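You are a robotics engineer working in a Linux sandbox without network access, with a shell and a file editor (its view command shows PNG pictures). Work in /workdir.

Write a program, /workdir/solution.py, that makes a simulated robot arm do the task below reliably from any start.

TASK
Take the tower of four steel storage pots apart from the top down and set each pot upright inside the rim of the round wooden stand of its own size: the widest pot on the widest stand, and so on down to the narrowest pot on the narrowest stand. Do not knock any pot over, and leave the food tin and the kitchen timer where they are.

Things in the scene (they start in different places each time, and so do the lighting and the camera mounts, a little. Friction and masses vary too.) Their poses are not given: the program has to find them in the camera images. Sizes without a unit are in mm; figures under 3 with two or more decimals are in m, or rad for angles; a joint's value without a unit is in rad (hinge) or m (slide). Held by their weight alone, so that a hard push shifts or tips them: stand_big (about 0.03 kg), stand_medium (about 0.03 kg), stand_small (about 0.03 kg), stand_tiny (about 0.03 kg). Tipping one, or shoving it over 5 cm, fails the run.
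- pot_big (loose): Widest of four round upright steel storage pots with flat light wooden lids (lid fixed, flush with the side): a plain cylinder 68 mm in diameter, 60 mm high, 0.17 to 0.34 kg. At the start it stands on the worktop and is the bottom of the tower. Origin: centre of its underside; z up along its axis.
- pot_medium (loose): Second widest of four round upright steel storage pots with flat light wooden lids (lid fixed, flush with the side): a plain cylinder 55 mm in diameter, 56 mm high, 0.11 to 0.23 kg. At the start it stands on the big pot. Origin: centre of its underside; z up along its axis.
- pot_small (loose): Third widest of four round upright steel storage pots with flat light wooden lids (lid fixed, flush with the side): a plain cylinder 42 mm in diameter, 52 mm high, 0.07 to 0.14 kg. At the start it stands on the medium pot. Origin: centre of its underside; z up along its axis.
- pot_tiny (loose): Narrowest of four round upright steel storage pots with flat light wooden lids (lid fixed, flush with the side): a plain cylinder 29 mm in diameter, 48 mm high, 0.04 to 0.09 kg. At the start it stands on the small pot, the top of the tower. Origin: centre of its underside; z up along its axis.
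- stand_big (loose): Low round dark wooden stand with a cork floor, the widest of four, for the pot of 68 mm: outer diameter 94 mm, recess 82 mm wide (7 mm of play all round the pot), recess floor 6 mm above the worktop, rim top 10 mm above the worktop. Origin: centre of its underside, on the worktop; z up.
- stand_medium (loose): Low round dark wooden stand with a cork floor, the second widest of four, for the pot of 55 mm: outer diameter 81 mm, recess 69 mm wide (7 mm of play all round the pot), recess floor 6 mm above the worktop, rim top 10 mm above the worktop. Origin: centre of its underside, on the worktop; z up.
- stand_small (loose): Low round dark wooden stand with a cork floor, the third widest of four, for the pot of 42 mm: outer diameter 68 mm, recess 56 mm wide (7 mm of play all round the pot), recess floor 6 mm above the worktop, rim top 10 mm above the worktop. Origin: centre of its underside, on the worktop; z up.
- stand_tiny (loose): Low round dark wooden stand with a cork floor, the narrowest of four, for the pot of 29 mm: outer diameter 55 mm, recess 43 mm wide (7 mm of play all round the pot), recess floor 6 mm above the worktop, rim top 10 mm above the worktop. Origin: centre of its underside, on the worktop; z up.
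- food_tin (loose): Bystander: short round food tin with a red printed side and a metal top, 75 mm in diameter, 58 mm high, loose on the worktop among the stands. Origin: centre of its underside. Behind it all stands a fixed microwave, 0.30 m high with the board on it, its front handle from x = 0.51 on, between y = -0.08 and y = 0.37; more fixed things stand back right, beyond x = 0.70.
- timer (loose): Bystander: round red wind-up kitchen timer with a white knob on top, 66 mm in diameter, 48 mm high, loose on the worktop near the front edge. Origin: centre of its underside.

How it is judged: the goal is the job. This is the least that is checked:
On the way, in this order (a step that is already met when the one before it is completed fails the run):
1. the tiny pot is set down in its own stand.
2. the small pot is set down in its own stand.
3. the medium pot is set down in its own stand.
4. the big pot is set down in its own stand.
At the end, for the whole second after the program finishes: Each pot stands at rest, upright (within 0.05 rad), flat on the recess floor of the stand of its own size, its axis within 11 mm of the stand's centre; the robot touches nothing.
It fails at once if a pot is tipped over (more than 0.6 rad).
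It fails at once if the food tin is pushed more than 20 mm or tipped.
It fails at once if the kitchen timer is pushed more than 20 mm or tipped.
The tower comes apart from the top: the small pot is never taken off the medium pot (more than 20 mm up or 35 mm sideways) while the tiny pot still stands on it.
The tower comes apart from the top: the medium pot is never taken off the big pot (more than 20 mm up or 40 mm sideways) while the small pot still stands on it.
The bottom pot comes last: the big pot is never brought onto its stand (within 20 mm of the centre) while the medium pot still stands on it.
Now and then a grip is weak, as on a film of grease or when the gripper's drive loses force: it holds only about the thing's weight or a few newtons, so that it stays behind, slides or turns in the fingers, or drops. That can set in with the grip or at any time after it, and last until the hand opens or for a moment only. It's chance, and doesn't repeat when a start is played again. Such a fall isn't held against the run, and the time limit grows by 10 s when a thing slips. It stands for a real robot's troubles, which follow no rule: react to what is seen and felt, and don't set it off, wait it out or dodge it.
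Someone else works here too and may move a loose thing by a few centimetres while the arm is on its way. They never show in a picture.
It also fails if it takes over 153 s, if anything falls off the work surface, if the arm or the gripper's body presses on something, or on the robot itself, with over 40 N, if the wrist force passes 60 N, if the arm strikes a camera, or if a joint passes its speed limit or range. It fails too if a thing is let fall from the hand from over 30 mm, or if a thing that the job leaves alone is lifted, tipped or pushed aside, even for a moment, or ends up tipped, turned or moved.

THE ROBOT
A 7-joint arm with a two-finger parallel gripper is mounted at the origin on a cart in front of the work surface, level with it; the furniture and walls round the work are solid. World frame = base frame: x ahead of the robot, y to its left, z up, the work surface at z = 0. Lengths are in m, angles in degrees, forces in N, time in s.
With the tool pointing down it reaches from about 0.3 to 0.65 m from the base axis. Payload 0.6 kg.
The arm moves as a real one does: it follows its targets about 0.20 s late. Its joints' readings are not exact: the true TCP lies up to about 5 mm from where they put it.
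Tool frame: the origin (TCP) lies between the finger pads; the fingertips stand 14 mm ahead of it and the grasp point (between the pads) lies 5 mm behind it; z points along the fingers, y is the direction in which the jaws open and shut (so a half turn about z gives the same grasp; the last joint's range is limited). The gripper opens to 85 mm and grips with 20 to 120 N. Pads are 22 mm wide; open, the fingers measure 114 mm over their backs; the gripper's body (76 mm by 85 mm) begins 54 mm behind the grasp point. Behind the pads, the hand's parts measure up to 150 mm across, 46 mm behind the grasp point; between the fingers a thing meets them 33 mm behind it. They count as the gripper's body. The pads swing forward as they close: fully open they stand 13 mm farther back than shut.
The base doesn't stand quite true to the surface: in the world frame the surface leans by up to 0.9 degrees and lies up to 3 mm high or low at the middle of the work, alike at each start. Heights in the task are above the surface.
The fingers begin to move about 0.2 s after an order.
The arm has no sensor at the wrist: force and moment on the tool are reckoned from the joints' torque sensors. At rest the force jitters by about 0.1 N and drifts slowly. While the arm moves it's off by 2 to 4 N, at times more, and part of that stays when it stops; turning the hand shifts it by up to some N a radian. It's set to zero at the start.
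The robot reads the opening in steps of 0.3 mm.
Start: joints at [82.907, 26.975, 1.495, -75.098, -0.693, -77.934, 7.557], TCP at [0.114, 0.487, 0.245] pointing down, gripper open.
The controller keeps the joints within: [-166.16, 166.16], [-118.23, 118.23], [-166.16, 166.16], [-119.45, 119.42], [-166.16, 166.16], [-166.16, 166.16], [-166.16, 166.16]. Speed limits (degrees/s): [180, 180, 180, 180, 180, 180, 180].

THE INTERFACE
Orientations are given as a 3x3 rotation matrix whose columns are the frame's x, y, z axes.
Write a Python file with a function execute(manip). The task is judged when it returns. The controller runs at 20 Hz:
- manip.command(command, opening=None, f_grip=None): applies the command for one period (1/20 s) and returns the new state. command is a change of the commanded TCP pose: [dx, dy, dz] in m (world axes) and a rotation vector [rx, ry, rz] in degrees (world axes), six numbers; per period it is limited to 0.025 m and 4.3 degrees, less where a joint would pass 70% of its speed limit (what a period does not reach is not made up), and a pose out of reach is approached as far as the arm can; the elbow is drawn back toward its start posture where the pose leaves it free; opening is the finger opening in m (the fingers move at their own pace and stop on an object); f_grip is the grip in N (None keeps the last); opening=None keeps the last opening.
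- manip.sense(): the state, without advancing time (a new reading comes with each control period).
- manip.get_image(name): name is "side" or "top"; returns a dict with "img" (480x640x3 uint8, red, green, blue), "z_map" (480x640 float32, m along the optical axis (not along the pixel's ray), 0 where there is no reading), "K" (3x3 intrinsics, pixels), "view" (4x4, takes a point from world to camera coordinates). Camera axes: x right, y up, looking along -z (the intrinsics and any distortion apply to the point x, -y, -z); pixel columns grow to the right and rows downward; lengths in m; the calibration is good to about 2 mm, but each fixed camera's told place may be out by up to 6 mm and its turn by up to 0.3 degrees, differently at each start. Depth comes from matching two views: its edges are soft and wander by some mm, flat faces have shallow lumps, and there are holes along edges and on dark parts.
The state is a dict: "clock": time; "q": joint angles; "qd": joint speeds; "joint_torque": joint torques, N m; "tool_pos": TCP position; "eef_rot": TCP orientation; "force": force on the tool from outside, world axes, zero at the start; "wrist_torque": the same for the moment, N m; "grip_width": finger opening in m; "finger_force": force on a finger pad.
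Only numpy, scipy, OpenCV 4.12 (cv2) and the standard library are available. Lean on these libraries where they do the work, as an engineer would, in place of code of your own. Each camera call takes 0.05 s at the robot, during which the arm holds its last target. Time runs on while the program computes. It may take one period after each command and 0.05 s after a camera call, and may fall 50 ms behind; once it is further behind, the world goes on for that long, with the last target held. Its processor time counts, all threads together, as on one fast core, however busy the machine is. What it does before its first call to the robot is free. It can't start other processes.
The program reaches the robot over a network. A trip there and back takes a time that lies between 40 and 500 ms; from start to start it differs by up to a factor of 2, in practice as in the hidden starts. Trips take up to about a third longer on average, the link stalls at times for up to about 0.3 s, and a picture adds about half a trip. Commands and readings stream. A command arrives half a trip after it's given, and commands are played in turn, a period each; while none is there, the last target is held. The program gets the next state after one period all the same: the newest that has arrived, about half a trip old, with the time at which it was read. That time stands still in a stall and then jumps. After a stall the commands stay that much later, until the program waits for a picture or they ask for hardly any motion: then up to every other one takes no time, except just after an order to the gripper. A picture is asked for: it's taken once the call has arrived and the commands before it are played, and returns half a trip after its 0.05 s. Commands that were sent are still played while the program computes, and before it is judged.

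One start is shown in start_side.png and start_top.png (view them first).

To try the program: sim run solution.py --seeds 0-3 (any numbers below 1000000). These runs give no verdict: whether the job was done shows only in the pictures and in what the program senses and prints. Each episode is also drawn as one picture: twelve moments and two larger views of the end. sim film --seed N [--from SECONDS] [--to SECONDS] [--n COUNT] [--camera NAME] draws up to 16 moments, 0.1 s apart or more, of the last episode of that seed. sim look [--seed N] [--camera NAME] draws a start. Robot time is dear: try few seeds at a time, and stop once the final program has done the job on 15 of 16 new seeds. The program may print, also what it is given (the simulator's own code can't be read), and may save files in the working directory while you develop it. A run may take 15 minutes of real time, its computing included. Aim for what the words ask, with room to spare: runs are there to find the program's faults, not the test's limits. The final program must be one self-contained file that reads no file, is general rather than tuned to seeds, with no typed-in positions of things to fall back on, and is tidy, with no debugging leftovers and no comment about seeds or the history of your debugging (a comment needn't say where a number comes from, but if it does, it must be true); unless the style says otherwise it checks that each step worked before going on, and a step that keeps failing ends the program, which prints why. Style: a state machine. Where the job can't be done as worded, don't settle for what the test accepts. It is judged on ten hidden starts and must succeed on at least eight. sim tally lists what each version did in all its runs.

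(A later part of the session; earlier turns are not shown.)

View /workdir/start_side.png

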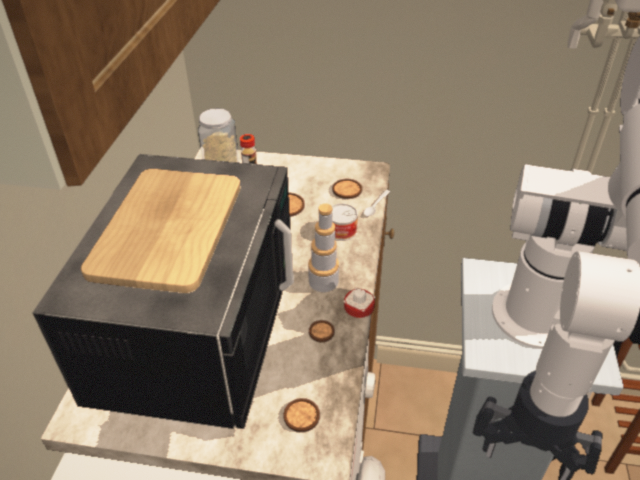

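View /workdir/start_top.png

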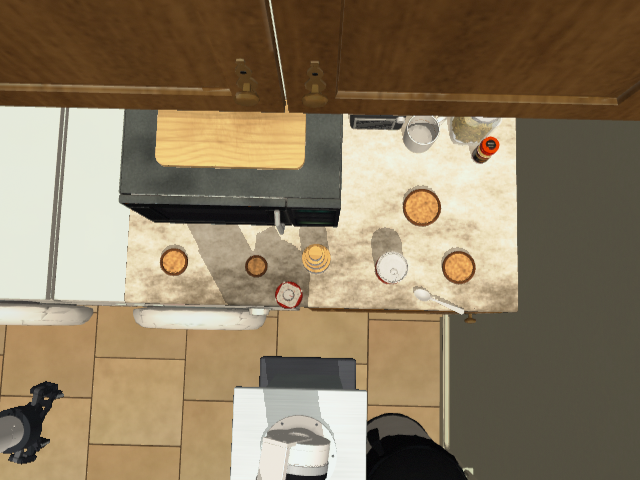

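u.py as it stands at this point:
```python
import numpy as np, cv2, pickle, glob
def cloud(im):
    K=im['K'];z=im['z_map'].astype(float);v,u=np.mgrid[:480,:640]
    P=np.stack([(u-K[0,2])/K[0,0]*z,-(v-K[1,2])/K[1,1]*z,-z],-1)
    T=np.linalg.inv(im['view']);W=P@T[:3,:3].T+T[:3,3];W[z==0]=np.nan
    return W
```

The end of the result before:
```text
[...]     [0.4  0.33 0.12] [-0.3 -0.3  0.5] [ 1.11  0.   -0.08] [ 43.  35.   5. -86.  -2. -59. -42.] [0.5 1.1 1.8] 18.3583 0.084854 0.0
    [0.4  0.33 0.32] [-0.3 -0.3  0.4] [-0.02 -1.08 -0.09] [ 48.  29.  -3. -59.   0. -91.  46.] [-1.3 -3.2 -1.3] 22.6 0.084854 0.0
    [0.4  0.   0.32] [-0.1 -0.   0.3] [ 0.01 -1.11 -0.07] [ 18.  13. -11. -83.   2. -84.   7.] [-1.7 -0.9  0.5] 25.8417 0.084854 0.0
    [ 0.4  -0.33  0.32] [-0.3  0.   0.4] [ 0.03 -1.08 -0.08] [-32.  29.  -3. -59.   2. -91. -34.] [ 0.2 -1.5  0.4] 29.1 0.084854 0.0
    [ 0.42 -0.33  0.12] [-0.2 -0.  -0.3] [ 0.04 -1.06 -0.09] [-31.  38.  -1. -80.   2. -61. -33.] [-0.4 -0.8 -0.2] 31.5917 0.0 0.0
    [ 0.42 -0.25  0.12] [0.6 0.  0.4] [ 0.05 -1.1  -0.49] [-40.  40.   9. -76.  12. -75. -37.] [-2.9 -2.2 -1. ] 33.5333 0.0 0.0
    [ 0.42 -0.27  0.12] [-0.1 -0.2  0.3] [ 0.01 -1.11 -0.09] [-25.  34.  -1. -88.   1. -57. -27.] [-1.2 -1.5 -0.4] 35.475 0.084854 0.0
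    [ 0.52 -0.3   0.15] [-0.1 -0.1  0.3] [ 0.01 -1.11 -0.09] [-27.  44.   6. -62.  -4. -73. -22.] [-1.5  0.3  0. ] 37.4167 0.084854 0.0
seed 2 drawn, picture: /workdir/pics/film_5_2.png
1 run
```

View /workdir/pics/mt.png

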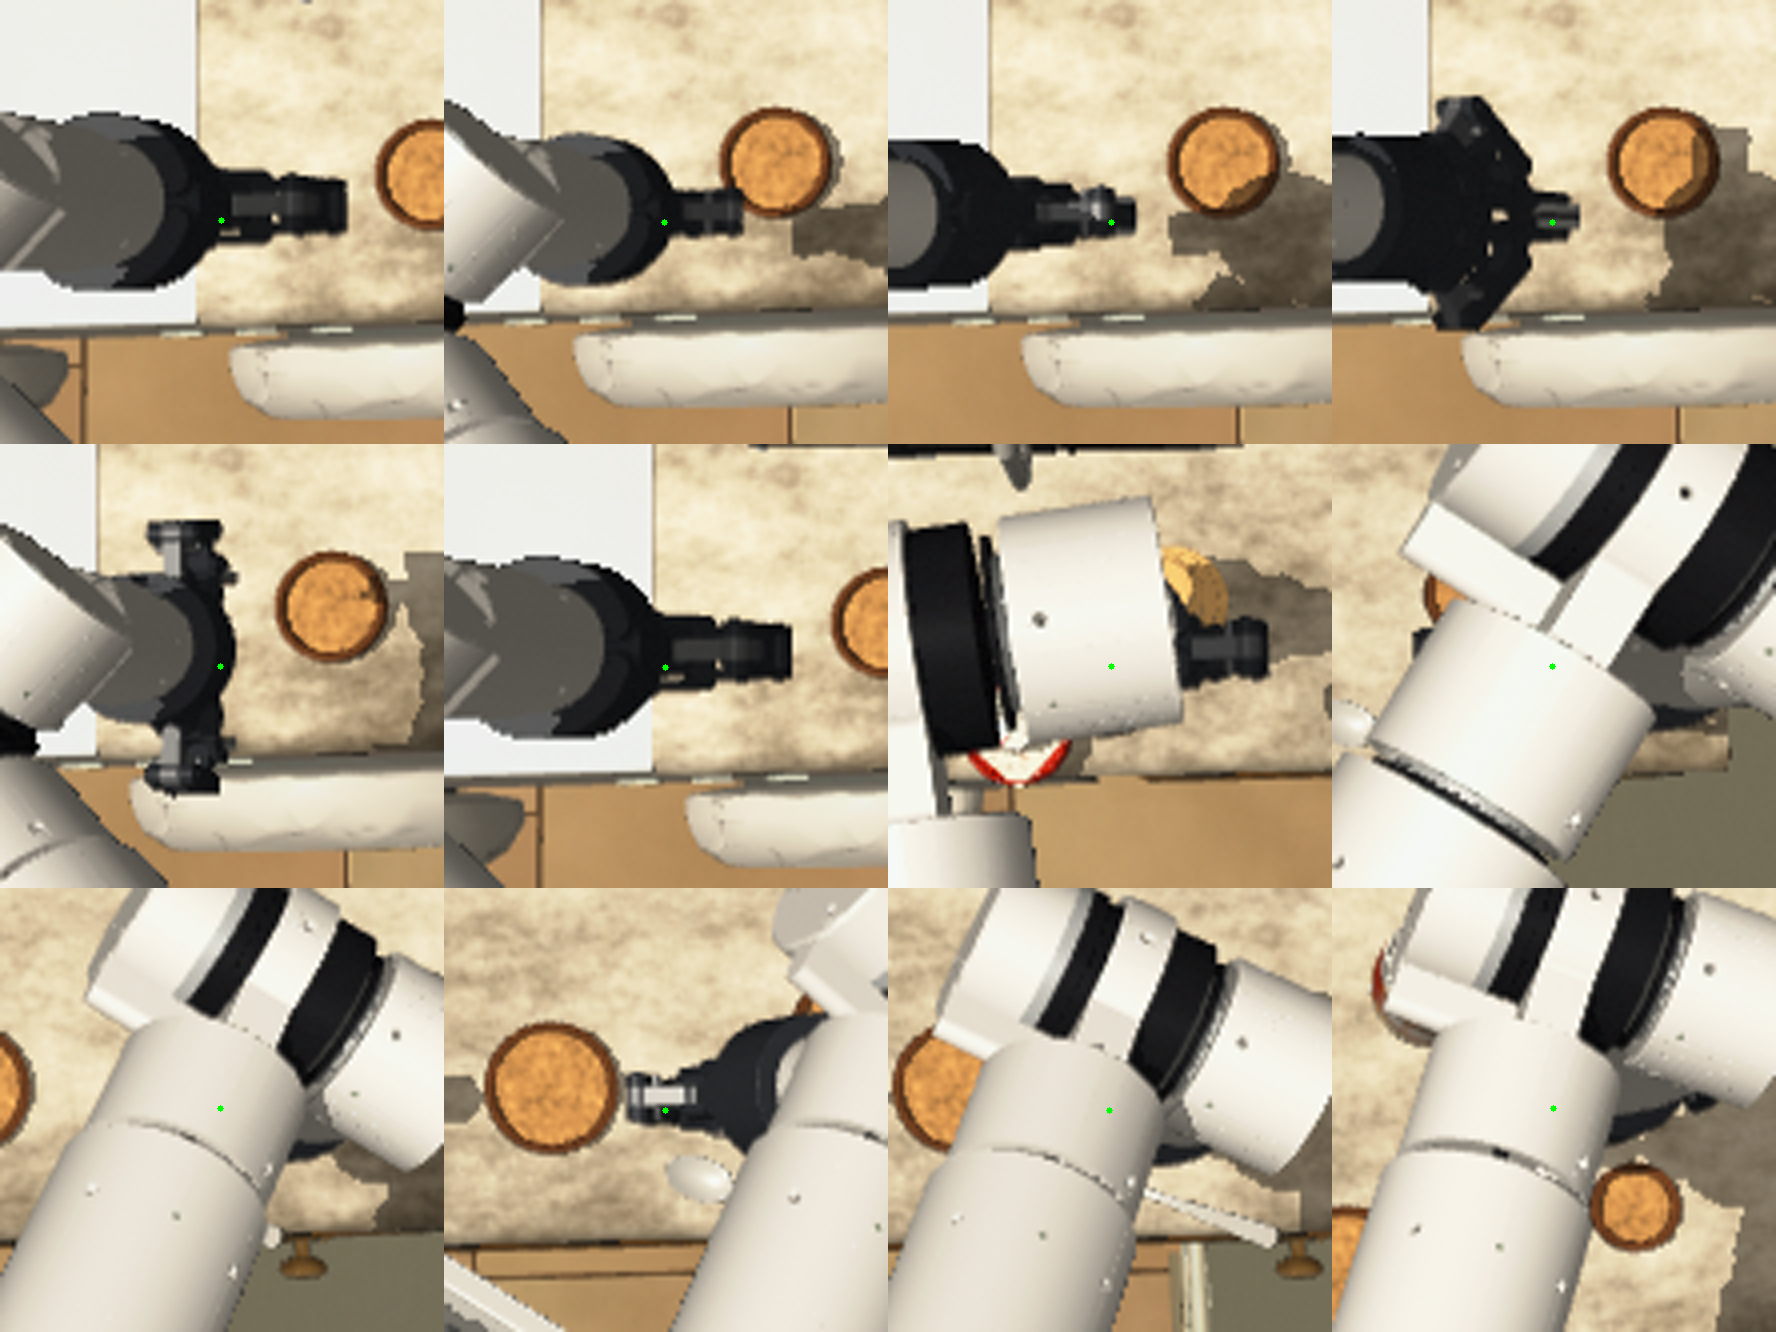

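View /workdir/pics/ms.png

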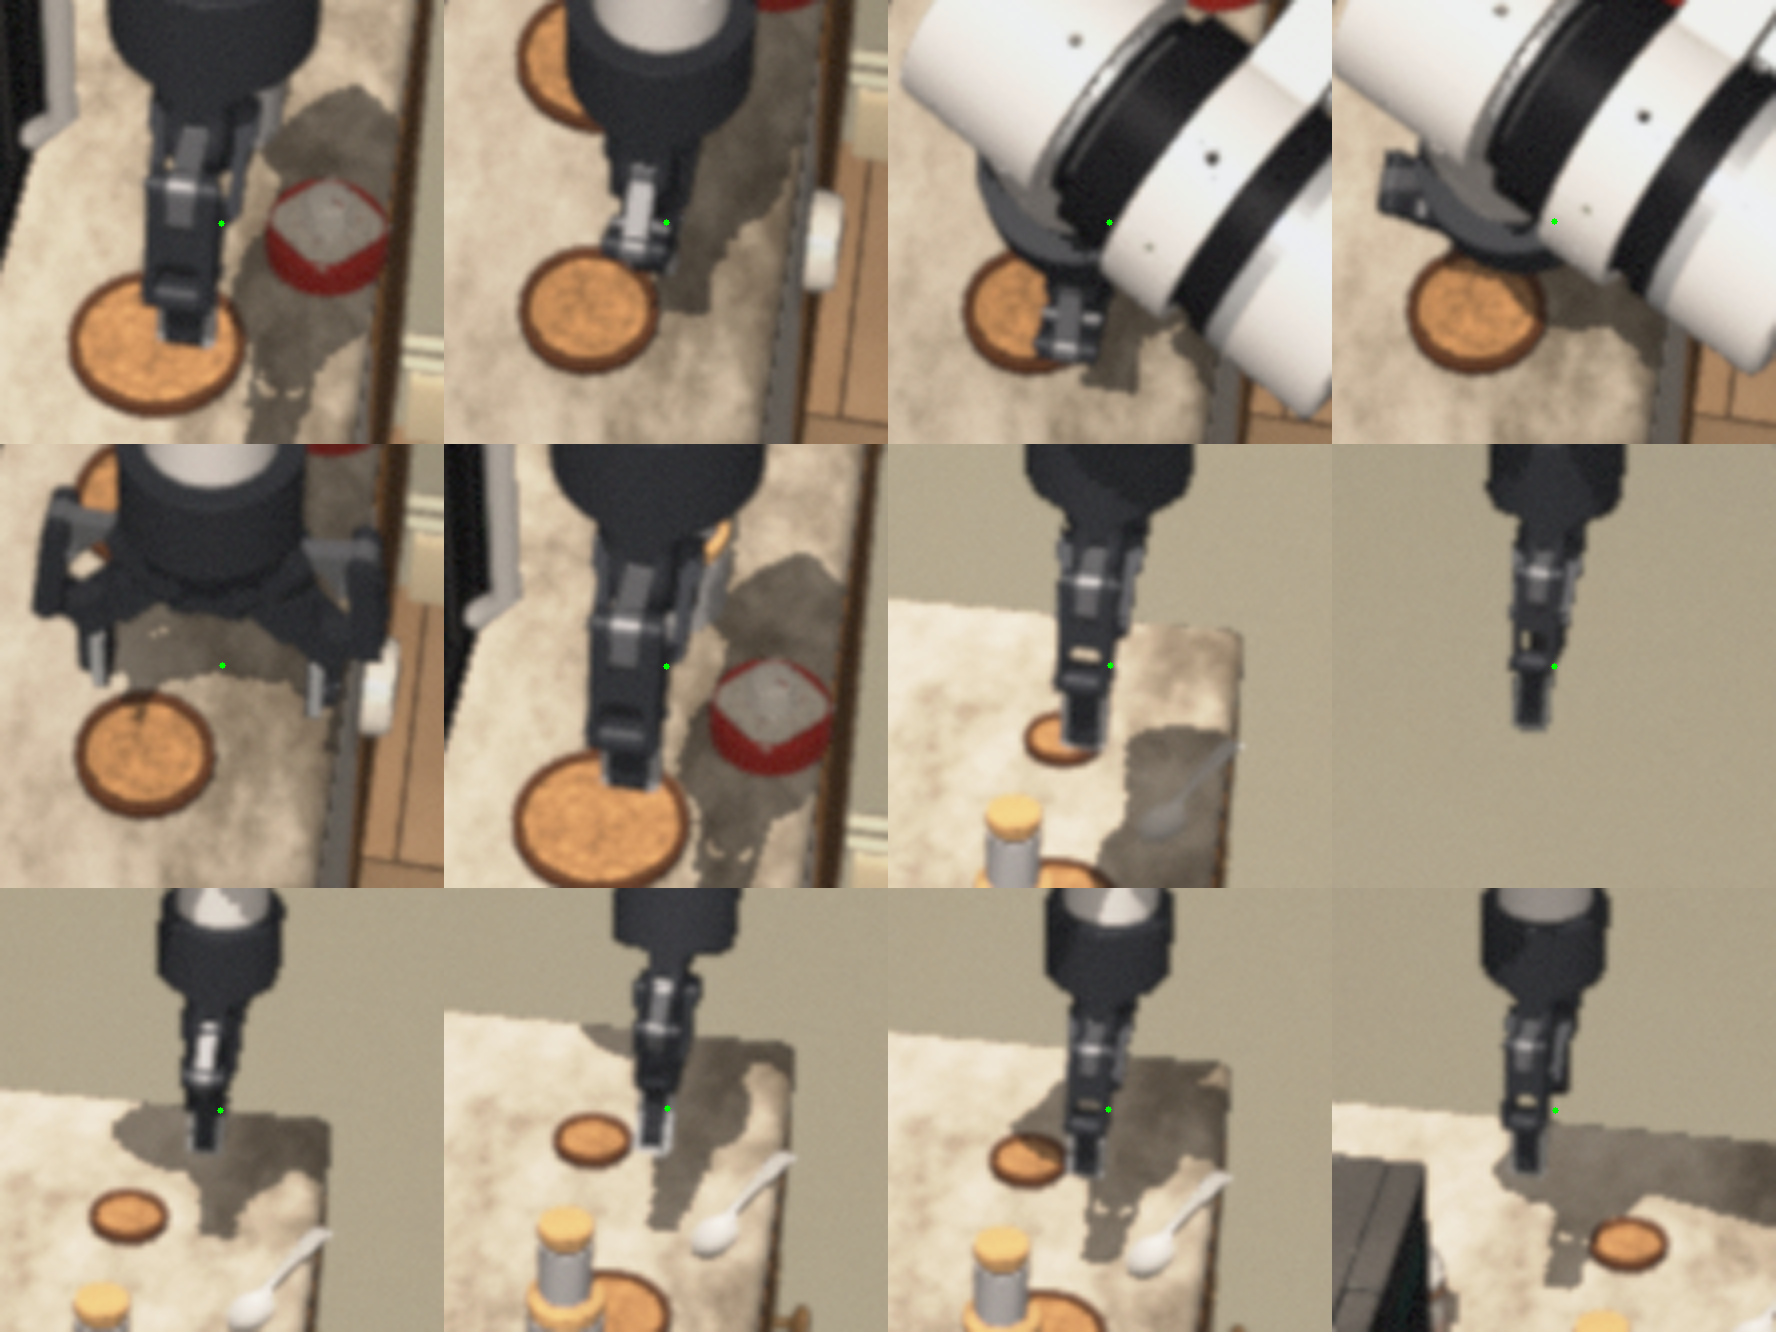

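```bash
cd /workdir; cat > kin.py <<'E'
from u import *
from scipy.optimize import least_squares
from scipy.spatial.transform import Rotation as Ro
log,sh=pickle.load(open('data/e1.pkl','rb'))
Q=np.radians([s['q'] for p,s in log]);X=np.array([s['tool_pos'] for p,s in log]);Rr=np.array([s['eef_rot'] for p,s in log])
ax=np.array([[0,0,1],[0,1,0],[0,0,1],[0,-1,0],[0,0,1],[0,1,0],[0,0,1.]])
def fk(p,Q,sg):
    R=Ro.identity(len(Q));x=np.zeros((len(Q),3));J=[]
    for i in range(7):
        R=R*Ro.from_rotvec(Q[:,i:i+1]*ax[i]*sg[i]);x=x+R.apply(p[3*i:3*i+3]);J.append(x)
    return x,R,J
import itertools
best=None
for s in itertools.product((1,-1),repeat=3):
    sg=[1,1,1,1,s[0],s[1],s[2]]
    r=least_squares(lambda p:np.r_[(fk(p,Q[::8],sg)[0]-X[::8]).ravel(),p*1e-3],np.zeros(21))
    if best is None or r.cost<best[0]:best=(r.cost,sg,r.x)
print(best[0],best[1],np.round(best[2].reshape(7,3),3))
t=np.array([s['clock'] for p,s in log]);P=np.array([p for p,s in log]);F=np.array([s['force'] for p,s in log])
for i in range(130,200,2):print(round(t[i],2),np.round(P[i],4),np.round(X[i],4),np.round(F[i],1),round(log[i][1]['grip_width'],4))
for f in sorted(glob.glob('data/g_*')):
  d=pickle.load(open(f,'rb'))
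  for n in ('top','side'):
    W=cloud(d[n][0]).reshape(-1,3);m=(W[:,0]>.37)&(W[:,0]<.7)&(abs(W[:,1]+.03)<.44)&(abs(W[:,2])<.03)&((W[:,0]<.52)|(W[:,1]<-.12));W=W[m]
    A=np.c_[np.ones(len(W)),W[:,0]-.45,W[:,1]];r=least_squares(lambda p:A@p-W[:,2],np.zeros(3),loss='cauchy',f_scale=.003).x
    print(n,round(r[0]*1e3,1),np.round(np.degrees(r[1:]),2))
T=[]
for k,j in ((4,1),(5,1),(11,1),(2,1),(10,2),(11,2),(2,2),(9,2)):
    s=sh[k][0];im=sh[k][j];c=im['view'][:3,:3]@s['tool_pos']+im['view'][:3,3];K=im['K'];c=np.array([K[0,0]*c[0]/-c[2]+K[0,2],K[1,1]*-c[1]/-c[2]+K[1,2]]).astype(int)
    t=im['img'][c[1]-28:c[1]+36,c[0]-26:c[0]+32];w=((t[...,0].astype(int)-t[...,2])*3+60).clip(0,255).astype('u1')
    T.append(cv2.resize(np.vstack([t[...,::-1],cv2.cvtColor(w,cv2.COLOR_GRAY2BGR)]),None,fx=6,fy=6,interpolation=0))
cv2.imwrite('pics/m.png',np.vstack([np.hstack(T[:4]),np.hstack(T[4:])]))
E
python3 kin.py
```

View /workdir/pics/m.png

```text
1.396672477556239e-07 [1, 1, 1, 1, 1, -1, -1] [[-0.     0.042  0.295]
 [-0.     0.042  0.196]
 [ 0.    -0.039  0.196]
 [-0.    -0.039  0.162]
 [ 0.    -0.034  0.162]
 [-0.    -0.034  0.165]
 [ 0.     0.     0.165]]
7.09 [0.4  0.33 0.3 ] [0.3992 0.3307 0.3   ] [-3.1 -1.7  0.4] 0.0855
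7.19 [0.4  0.33 0.3 ] [0.3997 0.3307 0.2999] [-3.6 -0.6  1.3] 0.0855
7.29 [0.4  0.33 0.3 ] [0.4    0.3306 0.3002] [-4.2 -1.   0.9] 0.0855
7.39 [0.4  0.33 0.3 ] [0.4    0.3303 0.3003] [-3.3  0.4  0.2] 0.0855
7.49 [0.4  0.33 0.3 ] [0.3999 0.3301 0.3003] [-3.6  0.4  0.2] 0.0855
7.88 [0.4    0.33   0.2988] [0.3998 0.3297 0.3003] [-3.3 -0.4 -0.5] 0.0855
7.98 [0.4  0.33 0.29] [0.3997 0.3296 0.3002] [-2.8 -0.9  0.1] 0.0855
8.08 [0.4    0.33   0.2742] [0.4    0.3298 0.2986] [-2.3 -0.1  2.5] 0.0855
8.18 [0.4    0.33   0.2533] [0.4003 0.33   0.2925] [-1.9 -1.1  1.6] 0.0756
8.28 [0.4    0.33   0.2292] [0.4009 0.3299 0.2809] [-1.1 -2.3  2.1] 0.0616
8.38 [0.4    0.33   0.2036] [0.4011 0.33   0.2636] [ 0.4 -0.8  2.6] 0.0466
8.48 [0.4    0.33   0.1785] [0.4012 0.3303 0.2424] [-0.6 -2.2  1.9] 0.0309
8.58 [0.4    0.33   0.1557] [0.4012 0.3305 0.2187] [-1.8 -1.1 -0.6] 0.015
8.68 [0.4    0.33   0.1371] [0.4011 0.3306 0.1945] [-0.8 -1.9  0.7] 0.0006
8.78 [0.4    0.33   0.1246] [0.4009 0.3305 0.1714] [-0.1 -2.2  0.2] 0.0
8.88 [0.4  0.33 0.12] [0.4006 0.3303 0.1514] [-0.9 -1.1 -1.2] 0.0
8.98 [0.4  0.33 0.12] [0.4001 0.3299 0.1364] [-0.9 -1.5  1.8] 0.0
9.08 [0.4  0.33 0.12] [0.3999 0.3297 0.1277] [-1.  -0.7  0.4] 0.0
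9.18 [0.4  0.33 0.12] [0.4003 0.33   0.1242] [-1.8 -3.1  0.6] 0.0
9.28 [0.4  0.33 0.12] [0.4003 0.3299 0.1226] [-0.8 -2.7  0.2] 0.0
9.38 [0.4  0.33 0.12] [0.4001 0.3301 0.1217] [-2.4 -1.1  1.3] 0.0
9.48 [0.4  0.33 0.12] [0.3997 0.3304 0.121 ] [-2.2 -2.3  1.8] 0.0
9.58 [0.4  0.33 0.12] [0.3997 0.3303 0.1207] [-2.4 -2.4  1.8] 0.0
9.68 [0.4  0.33 0.12] [0.3998 0.3301 0.1205] [-1.8 -1.9  2.3] 0.0
9.78 [0.4  0.33 0.12] [0.3998 0.33   0.1202] [-2.  -1.5  2.3] 0.0
9.88 [0.4  0.33 0.12] [0.3998 0.3299 0.1201] [-2.  -1.5  1.1] 0.0
10.28 [0.4  0.33 0.12] [0.3998 0.3298 0.1198] [-1.6 -1.8 -0.1] 0.0
10.38 [0.4  0.33 0.12] [0.4002 0.3293 0.12  ] [-1.8 -2.2 -0.2] 0.0
10.48 [0.4  0.33 0.12] [0.4006 0.3288 0.121 ] [-2.6 -2.2 -1.4] 0.0
10.58 [0.4  0.33 0.12] [0.4    0.3298 0.1207] [-1.4 -2.3 -1. ] 0.0
10.68 [0.4  0.33 0.12] [0.3998 0.33   0.1202] [-0.2  0.5  1.7] 0.0
10.78 [0.4  0.33 0.12] [0.3999 0.3299 0.1196] [-1.2 -1.9  1.2] 0.0
10.88 [0.4  0.33 0.12] [0.3997 0.3303 0.1189] [-2.  -1.5 -1.1] 0.0
10.98 [0.4  0.33 0.12] [0.3993 0.3308 0.1181] [-1.2 -2.   2.2] 0.0
11.08 [0.4  0.33 0.12] [0.399  0.3309 0.1174] [ 0.1 -0.4  2. ] 0.0
top -5.4 [-0.16 -0.35]
side -10.7 [ 0.32 -0.17]
top -12.7 [-0.62 -0.23]
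side -5.9 [-0.38 -0.62]
top 0.0 [-0.56 -0.7 ]
side 2.9 [ 0.07 -0.8 ]
top 9.0 [-0.24 -0.36]
side -6.9 [-0.48 -0.45]
```

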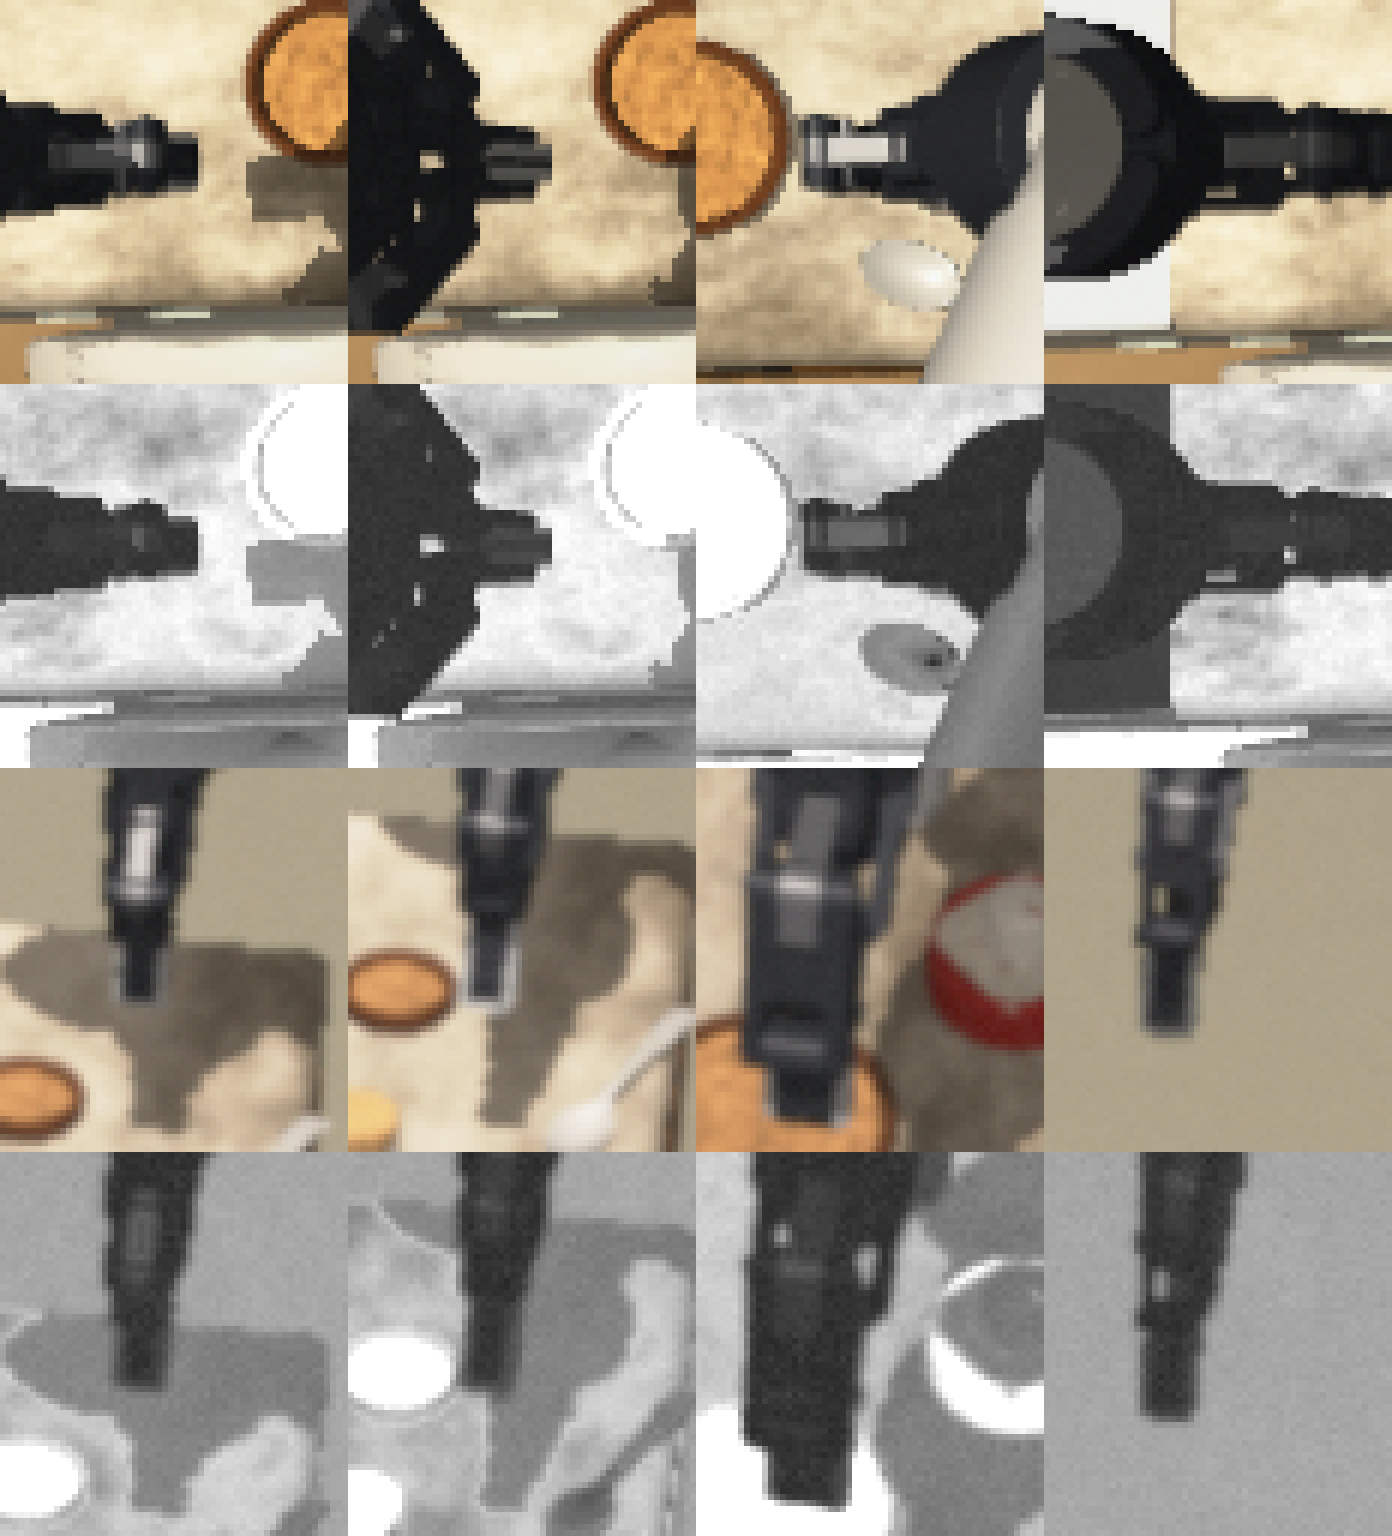

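```bash
cd /workdir; cat > exp2.py <<'E'
import numpy as np, time, pickle
from scipy.spatial.transform import Rotation as Ro
def execute(manip):
    s=manip.sense(); shots=[(s,manip.get_image('top'),manip.get_image('side'))]
    d2=Ro.from_matrix(np.diag([1,-1,-1.]))
    ez=lambda a,ax='z':Ro.from_euler(ax,a,degrees=True)
    P=np.array([0.114,0.487,0.245]); x=s['eef_rot'][:,0]; R=ez(np.degrees(np.arctan2(x[1],x[0])))*d2
    def go(p,r,o=0.,v=.35,shot=True):
        nonlocal P,R
        d=np.array(p)-P; w=(r*R.inv()).as_rotvec(degrees=True)
        n=int(max(np.linalg.norm(d)/v,np.linalg.norm(w)/50,.3)*20*1.5)
        u=np.linspace(0,1,n+1);u=u*u*(3-2*u)
        for k in np.diff(u):
            P=P+d*k; manip.command(np.r_[d*k,w*k],opening=o)
        R=r
        for k in range(14): s=manip.command(np.zeros(6))
        print(np.round(p,3),np.round((s['tool_pos']-P)*1000,1),np.round((Ro.from_matrix(s['eef_rot'])*r.inv()).as_rotvec(degrees=True),2),np.round(s['q']),s['clock'])
        a=manip.get_image('top');b=manip.get_image('side');shots.append((manip.sense(),a,b))
    go([.42,.25,.29],ez(-32,'y')*d2)
    go([.42,.25,.29],ez(-20,'x')*d2)
    go([.42,0,.29],d2)
    go([.44,-.27,.29],ez(-32,'y')*d2)
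    go([.42,-.27,.29],d2)
    pickle.dump(shots,open('data/c_%d.pkl'%(time.time()*1e4),'wb'))
E
sim run exp2.py --seeds 4-9; cat > show.py <<'E'
from u import *
T=[]
for f in sorted(glob.glob('data/c_*')):
  sh=pickle.load(open(f,'rb'));row=[]
  for k,j in ((1,1),(2,1),(4,1),(1,2),(3,2),(4,2),(5,2)):
    s=sh[k][0];im=sh[k][j];c=im['view'][:3,:3]@s['tool_pos']+im['view'][:3,3];K=im['K'];c=np.array([K[0,0]*c[0]/-c[2]+K[0,2],K[1,1]*-c[1]/-c[2]+K[1,2]]).astype(int)
    t=im['img'][c[1]-32:c[1]+32,c[0]-32:c[0]+32]
    row.append(cv2.resize(t[...,::-1],None,fx=4,fy=4,interpolation=0))
  T.append(np.hstack(row))
cv2.imwrite('pics/m.png',np.vstack(T))
E
python3 show.py
```

View /workdir/pics/m.png

```text
seed 4: ran (12.91 s, 0.05 s of it while the program computed)
  peaks (forces smoothed over 0.04 s; joint_speed as a share of its limit): {'wrist_N': 1.24, 'joint_speed': 0.43}
  printed:
    [0.42 0.25 0.29] [-0.   0.1  0.1] [ 0.03 -0.01 -0.05] [  81.   16.  -32. -103.  -24.  -45.   66.] 3.3583
    [0.42 0.25 0.29] [-0.   0.2  0.1] [ 0.01 -0.05 -0.05] [ 50.  38.  -7. -57. -10. -99.  44.] 5.3833
    [0.42 0.   0.29] [-0.2  0.9  0.2] [ 0.07  0.01 -0.01] [ 17.  18. -12. -82.   4. -81.   5.] 7.3667
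    [ 0.44 -0.27  0.29] [0.6 0.4 0.4] [ 0.08 -0.03 -0.02] [-27.  14. -13. -91.  29. -53. -52.] 9.4417
    [ 0.42 -0.27  0.29] [ 0.3 -0.2 -0.1] [ 0.01 -0.02 -0.08] [-23.  28.  -4. -67.   2. -86. -27.] 11.3167
seed 5: ran (12.92 s)
  peaks (forces smoothed over 0.04 s; joint_speed as a share of its limit): {'wrist_N': 1.24, 'joint_speed': 0.43}
  printed:
    [0.42 0.25 0.29] [-0.   0.1  0.1] [ 0.03 -0.01 -0.05] [  81.   16.  -32. -103.  -24.  -45.   66.] 3.3583
    [0.42 0.25 0.29] [-0.2  0.2 -0.5] [-0.02 -0.01 -0.02] [ 50.  38.  -7. -57. -10. -99.  44.] 5.3833
    [0.42 0.   0.29] [-0.2  0.9  0.2] [ 0.07  0.01 -0.01] [ 17.  18. -12. -82.   4. -81.   5.] 7.4333
    [ 0.44 -0.27  0.29] [0.6 0.4 0.4] [ 0.08 -0.03 -0.01] [-27.  14. -13. -91.  29. -53. -52.] 9.5083
    [ 0.42 -0.27  0.29] [ 0.3 -0.2 -0.1] [ 0.01 -0.02 -0.08] [-23.  28.  -4. -67.   2. -86. -27.] 11.3833
seed 6: ran (13.02 s)
  peaks (forces smoothed over 0.04 s; joint_speed as a share of its limit): {'wrist_N': 1.24, 'joint_speed': 0.43}
  printed:
    [0.42 0.25 0.29] [-0.   0.1  0.1] [ 0.03 -0.01 -0.05] [  81.   16.  -32. -103.  -24.  -45.   66.] 3.375
    [0.42 0.25 0.29] [-0.   0.2  0. ] [ 0.01 -0.04 -0.04] [ 50.  38.  -7. -57. -10. -99.  44.] 5.4333
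    [0.42 0.   0.29] [-0.3  0.9  0.2] [ 0.08  0.02 -0.  ] [ 17.  18. -12. -82.   4. -81.   5.] 7.4333
    [ 0.44 -0.27  0.29] [0.7 0.4 0.4] [ 0.08 -0.03 -0.01] [-27.  14. -13. -91.  29. -53. -52.] 9.5417
    [ 0.42 -0.27  0.29] [ 0.3 -0.2 -0.2] [ 0.01 -0.02 -0.08] [-23.  28.  -4. -67.   2. -86. -27.] 11.4417
seed 7: ran (13.08 s)
  peaks (forces smoothed over 0.04 s; joint_speed as a share of its limit): {'wrist_N': 1.24, 'joint_speed': 0.43}
  printed:
    [0.42 0.25 0.29] [-0.   0.1  0.1] [ 0.03 -0.01 -0.05] [  81.   16.  -32. -103.  -24.  -45.   66.] 3.35
    [0.42 0.25 0.29] [0.  0.2 0.1] [ 0.01 -0.05 -0.04] [ 50.  38.  -7. -57. -10. -99.  44.] 5.375
    [0.42 0.   0.29] [-0.2  0.9  0.2] [ 0.07  0.02 -0.  ] [ 17.  18. -12. -82.   4. -81.   5.] 7.3583
    [ 0.44 -0.27  0.29] [0.7 0.4 0.4] [ 0.08 -0.03 -0.01] [-27.  14. -13. -91.  29. -53. -52.] 9.4333
    [ 0.42 -0.27  0.29] [ 0.3 -0.3 -0.1] [ 0.01 -0.02 -0.08] [-23.  28.  -4. -67.   2. -86. -27.] 11.3167
seed 8: ran (13.16 s)
  peaks (forces smoothed over 0.04 s; joint_speed as a share of its limit): {'wrist_N': 1.24, 'joint_speed': 0.43}
  printed:
    [0.42 0.25 0.29] [-0.   0.   0.1] [ 0.02 -0.01 -0.05] [  81.   16.  -32. -103.  -24.  -45.   66.] 3.4
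    [0.42 0.25 0.29] [-0.   0.2 -0. ] [ 0.   -0.04 -0.04] [ 50.  38.  -7. -57. -10. -99.  44.] 5.475
    [0.42 0.   0.29] [-0.2  0.9  0.2] [ 0.08  0.01 -0.01] [ 17.  18. -12. -82.   4. -81.   5.] 7.5
    [ 0.44 -0.27  0.29] [0.7 0.5 0.4] [ 0.08 -0.03 -0.  ] [-27.  14. -13. -91.  29. -53. -52.] 9.625
    [ 0.42 -0.27  0.29] [ 0.3 -0.2 -0.2] [ 0.01 -0.01 -0.07] [-23.  28.  -4. -67.   2. -86. -27.] 11.55
seed 9: ran (13.21 s)
  peaks (forces smoothed over 0.04 s; joint_speed as a share of its limit): {'wrist_N': 1.24, 'joint_speed': 0.43}
  printed:
    [0.42 0.25 0.29] [-0.   0.   0.1] [ 0.02 -0.01 -0.05] [  81.   16.  -32. -103.  -24.  -45.   66.] 3.4083
    [0.42 0.25 0.29] [-0.1  0.2 -0. ] [ 0.   -0.04 -0.04] [ 50.  38.  -7. -57. -10. -99.  44.] 5.5
    [0.42 0.   0.29] [-0.2  1.   0.2] [ 0.08  0.01 -0.01] [ 17.  18. -12. -82.   4. -81.   5.] 7.5333
    [ 0.44 -0.27  0.29] [0.7 0.5 0.4] [ 0.08 -0.03 -0.01] [-27.  14. -13. -91.  29. -53. -52.] 9.6667
    [ 0.42 -0.27  0.29] [ 0.3 -0.2 -0.2] [ 0.02 -0.01 -0.08] [-23.  28.  -4. -67.   2. -86. -27.] 11.6
seed 4 drawn, picture: /workdir/pics/film_11_4.png
seed 5 drawn, picture: /workdir/pics/film_11_5.png
seed 6 drawn, picture: /workdir/pics/film_11_6.png
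seed 7 drawn, picture: /workdir/pics/film_11_7.png
seed 8 drawn, picture: /workdir/pics/film_11_8.png
seed 9 drawn, picture: /workdir/pics/film_11_9.png
6 run
```

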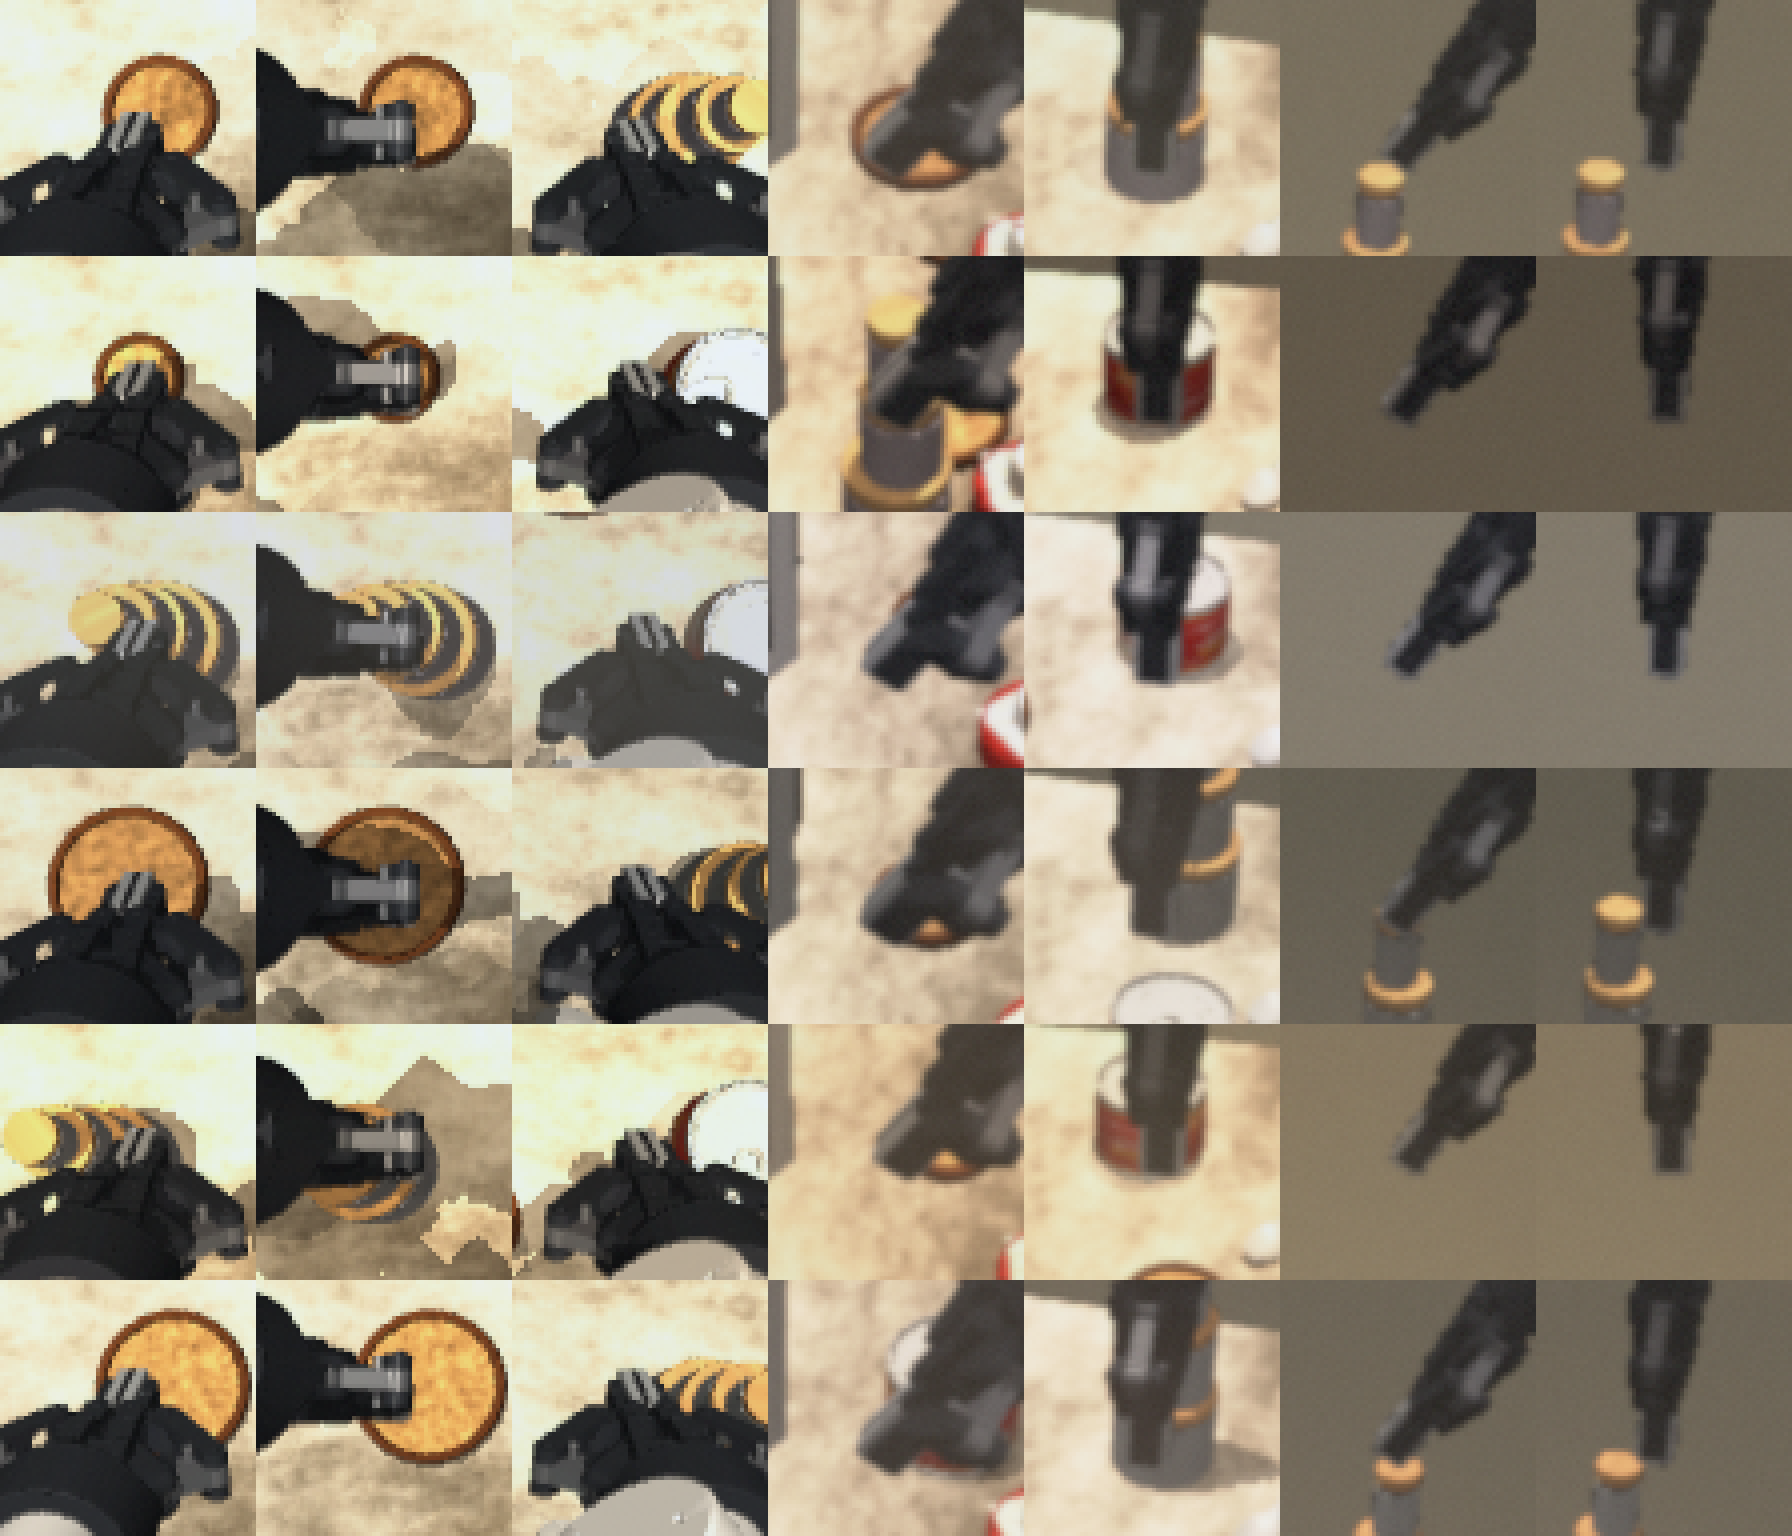

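```bash
cd /workdir; cat >> u.py <<'E'
def proj(im,p):
    c=p@im['view'][:3,:3].T+im['view'][:3,3];K=im['K'];return np.stack([K[0,0]*c[...,0]/-c[...,2]+K[0,2],K[1,1]*c[...,1]/c[...,2]+K[1,2]],-1)
E
cat > show2.py <<'E'
from u import *
log,e=pickle.load(open('data/e1.pkl','rb'));C=[pickle.load(open(f,'rb')) for f in sorted(glob.glob('data/c_*'))]
T=[]
for sh,j,ax in ((e[5],1,1),(e[6],2,1),(C[1][1],1,1),(C[1][4],1,1),(e[10],2,0),(e[11],2,0),(C[4][4],2,0),(C[4][5],2,0)):
    s=sh[0];z,a=np.mgrid[-.19:.05:.0004,-.09:.09:.0004];P=np.zeros(z.shape+(3,));P[...,2]=z;P[...,ax]=a
    uv=proj(sh[j],P@s['eef_rot'].T+s['tool_pos']).astype('f4');t=cv2.remap(sh[j]['img'][...,::-1].copy(),uv[...,0],uv[...,1],cv2.INTER_CUBIC)
    t=((t/255.)**.6*255).astype('u1')
    for k in range(-180,60,20):
        cv2.line(t,(0,int((k+190)*2.5)),(900,int((k+190)*2.5)),(0,160,0));cv2.putText(t,str(k),(0,int((k+190)*2.5)),0,.4,(0,0,255))
        cv2.line(t,(int((k+90)*2.5),0),(int((k+90)*2.5),900),(0,160,0));cv2.putText(t,str(k),(int((k+90)*2.5),12),0,.4,(0,0,255))
    T.append(t)
cv2.imwrite('pics/m.png',np.vstack([np.hstack(T[:4]),np.hstack(T[4:])]))
E
python3 show2.py
```

View /workdir/pics/m.png

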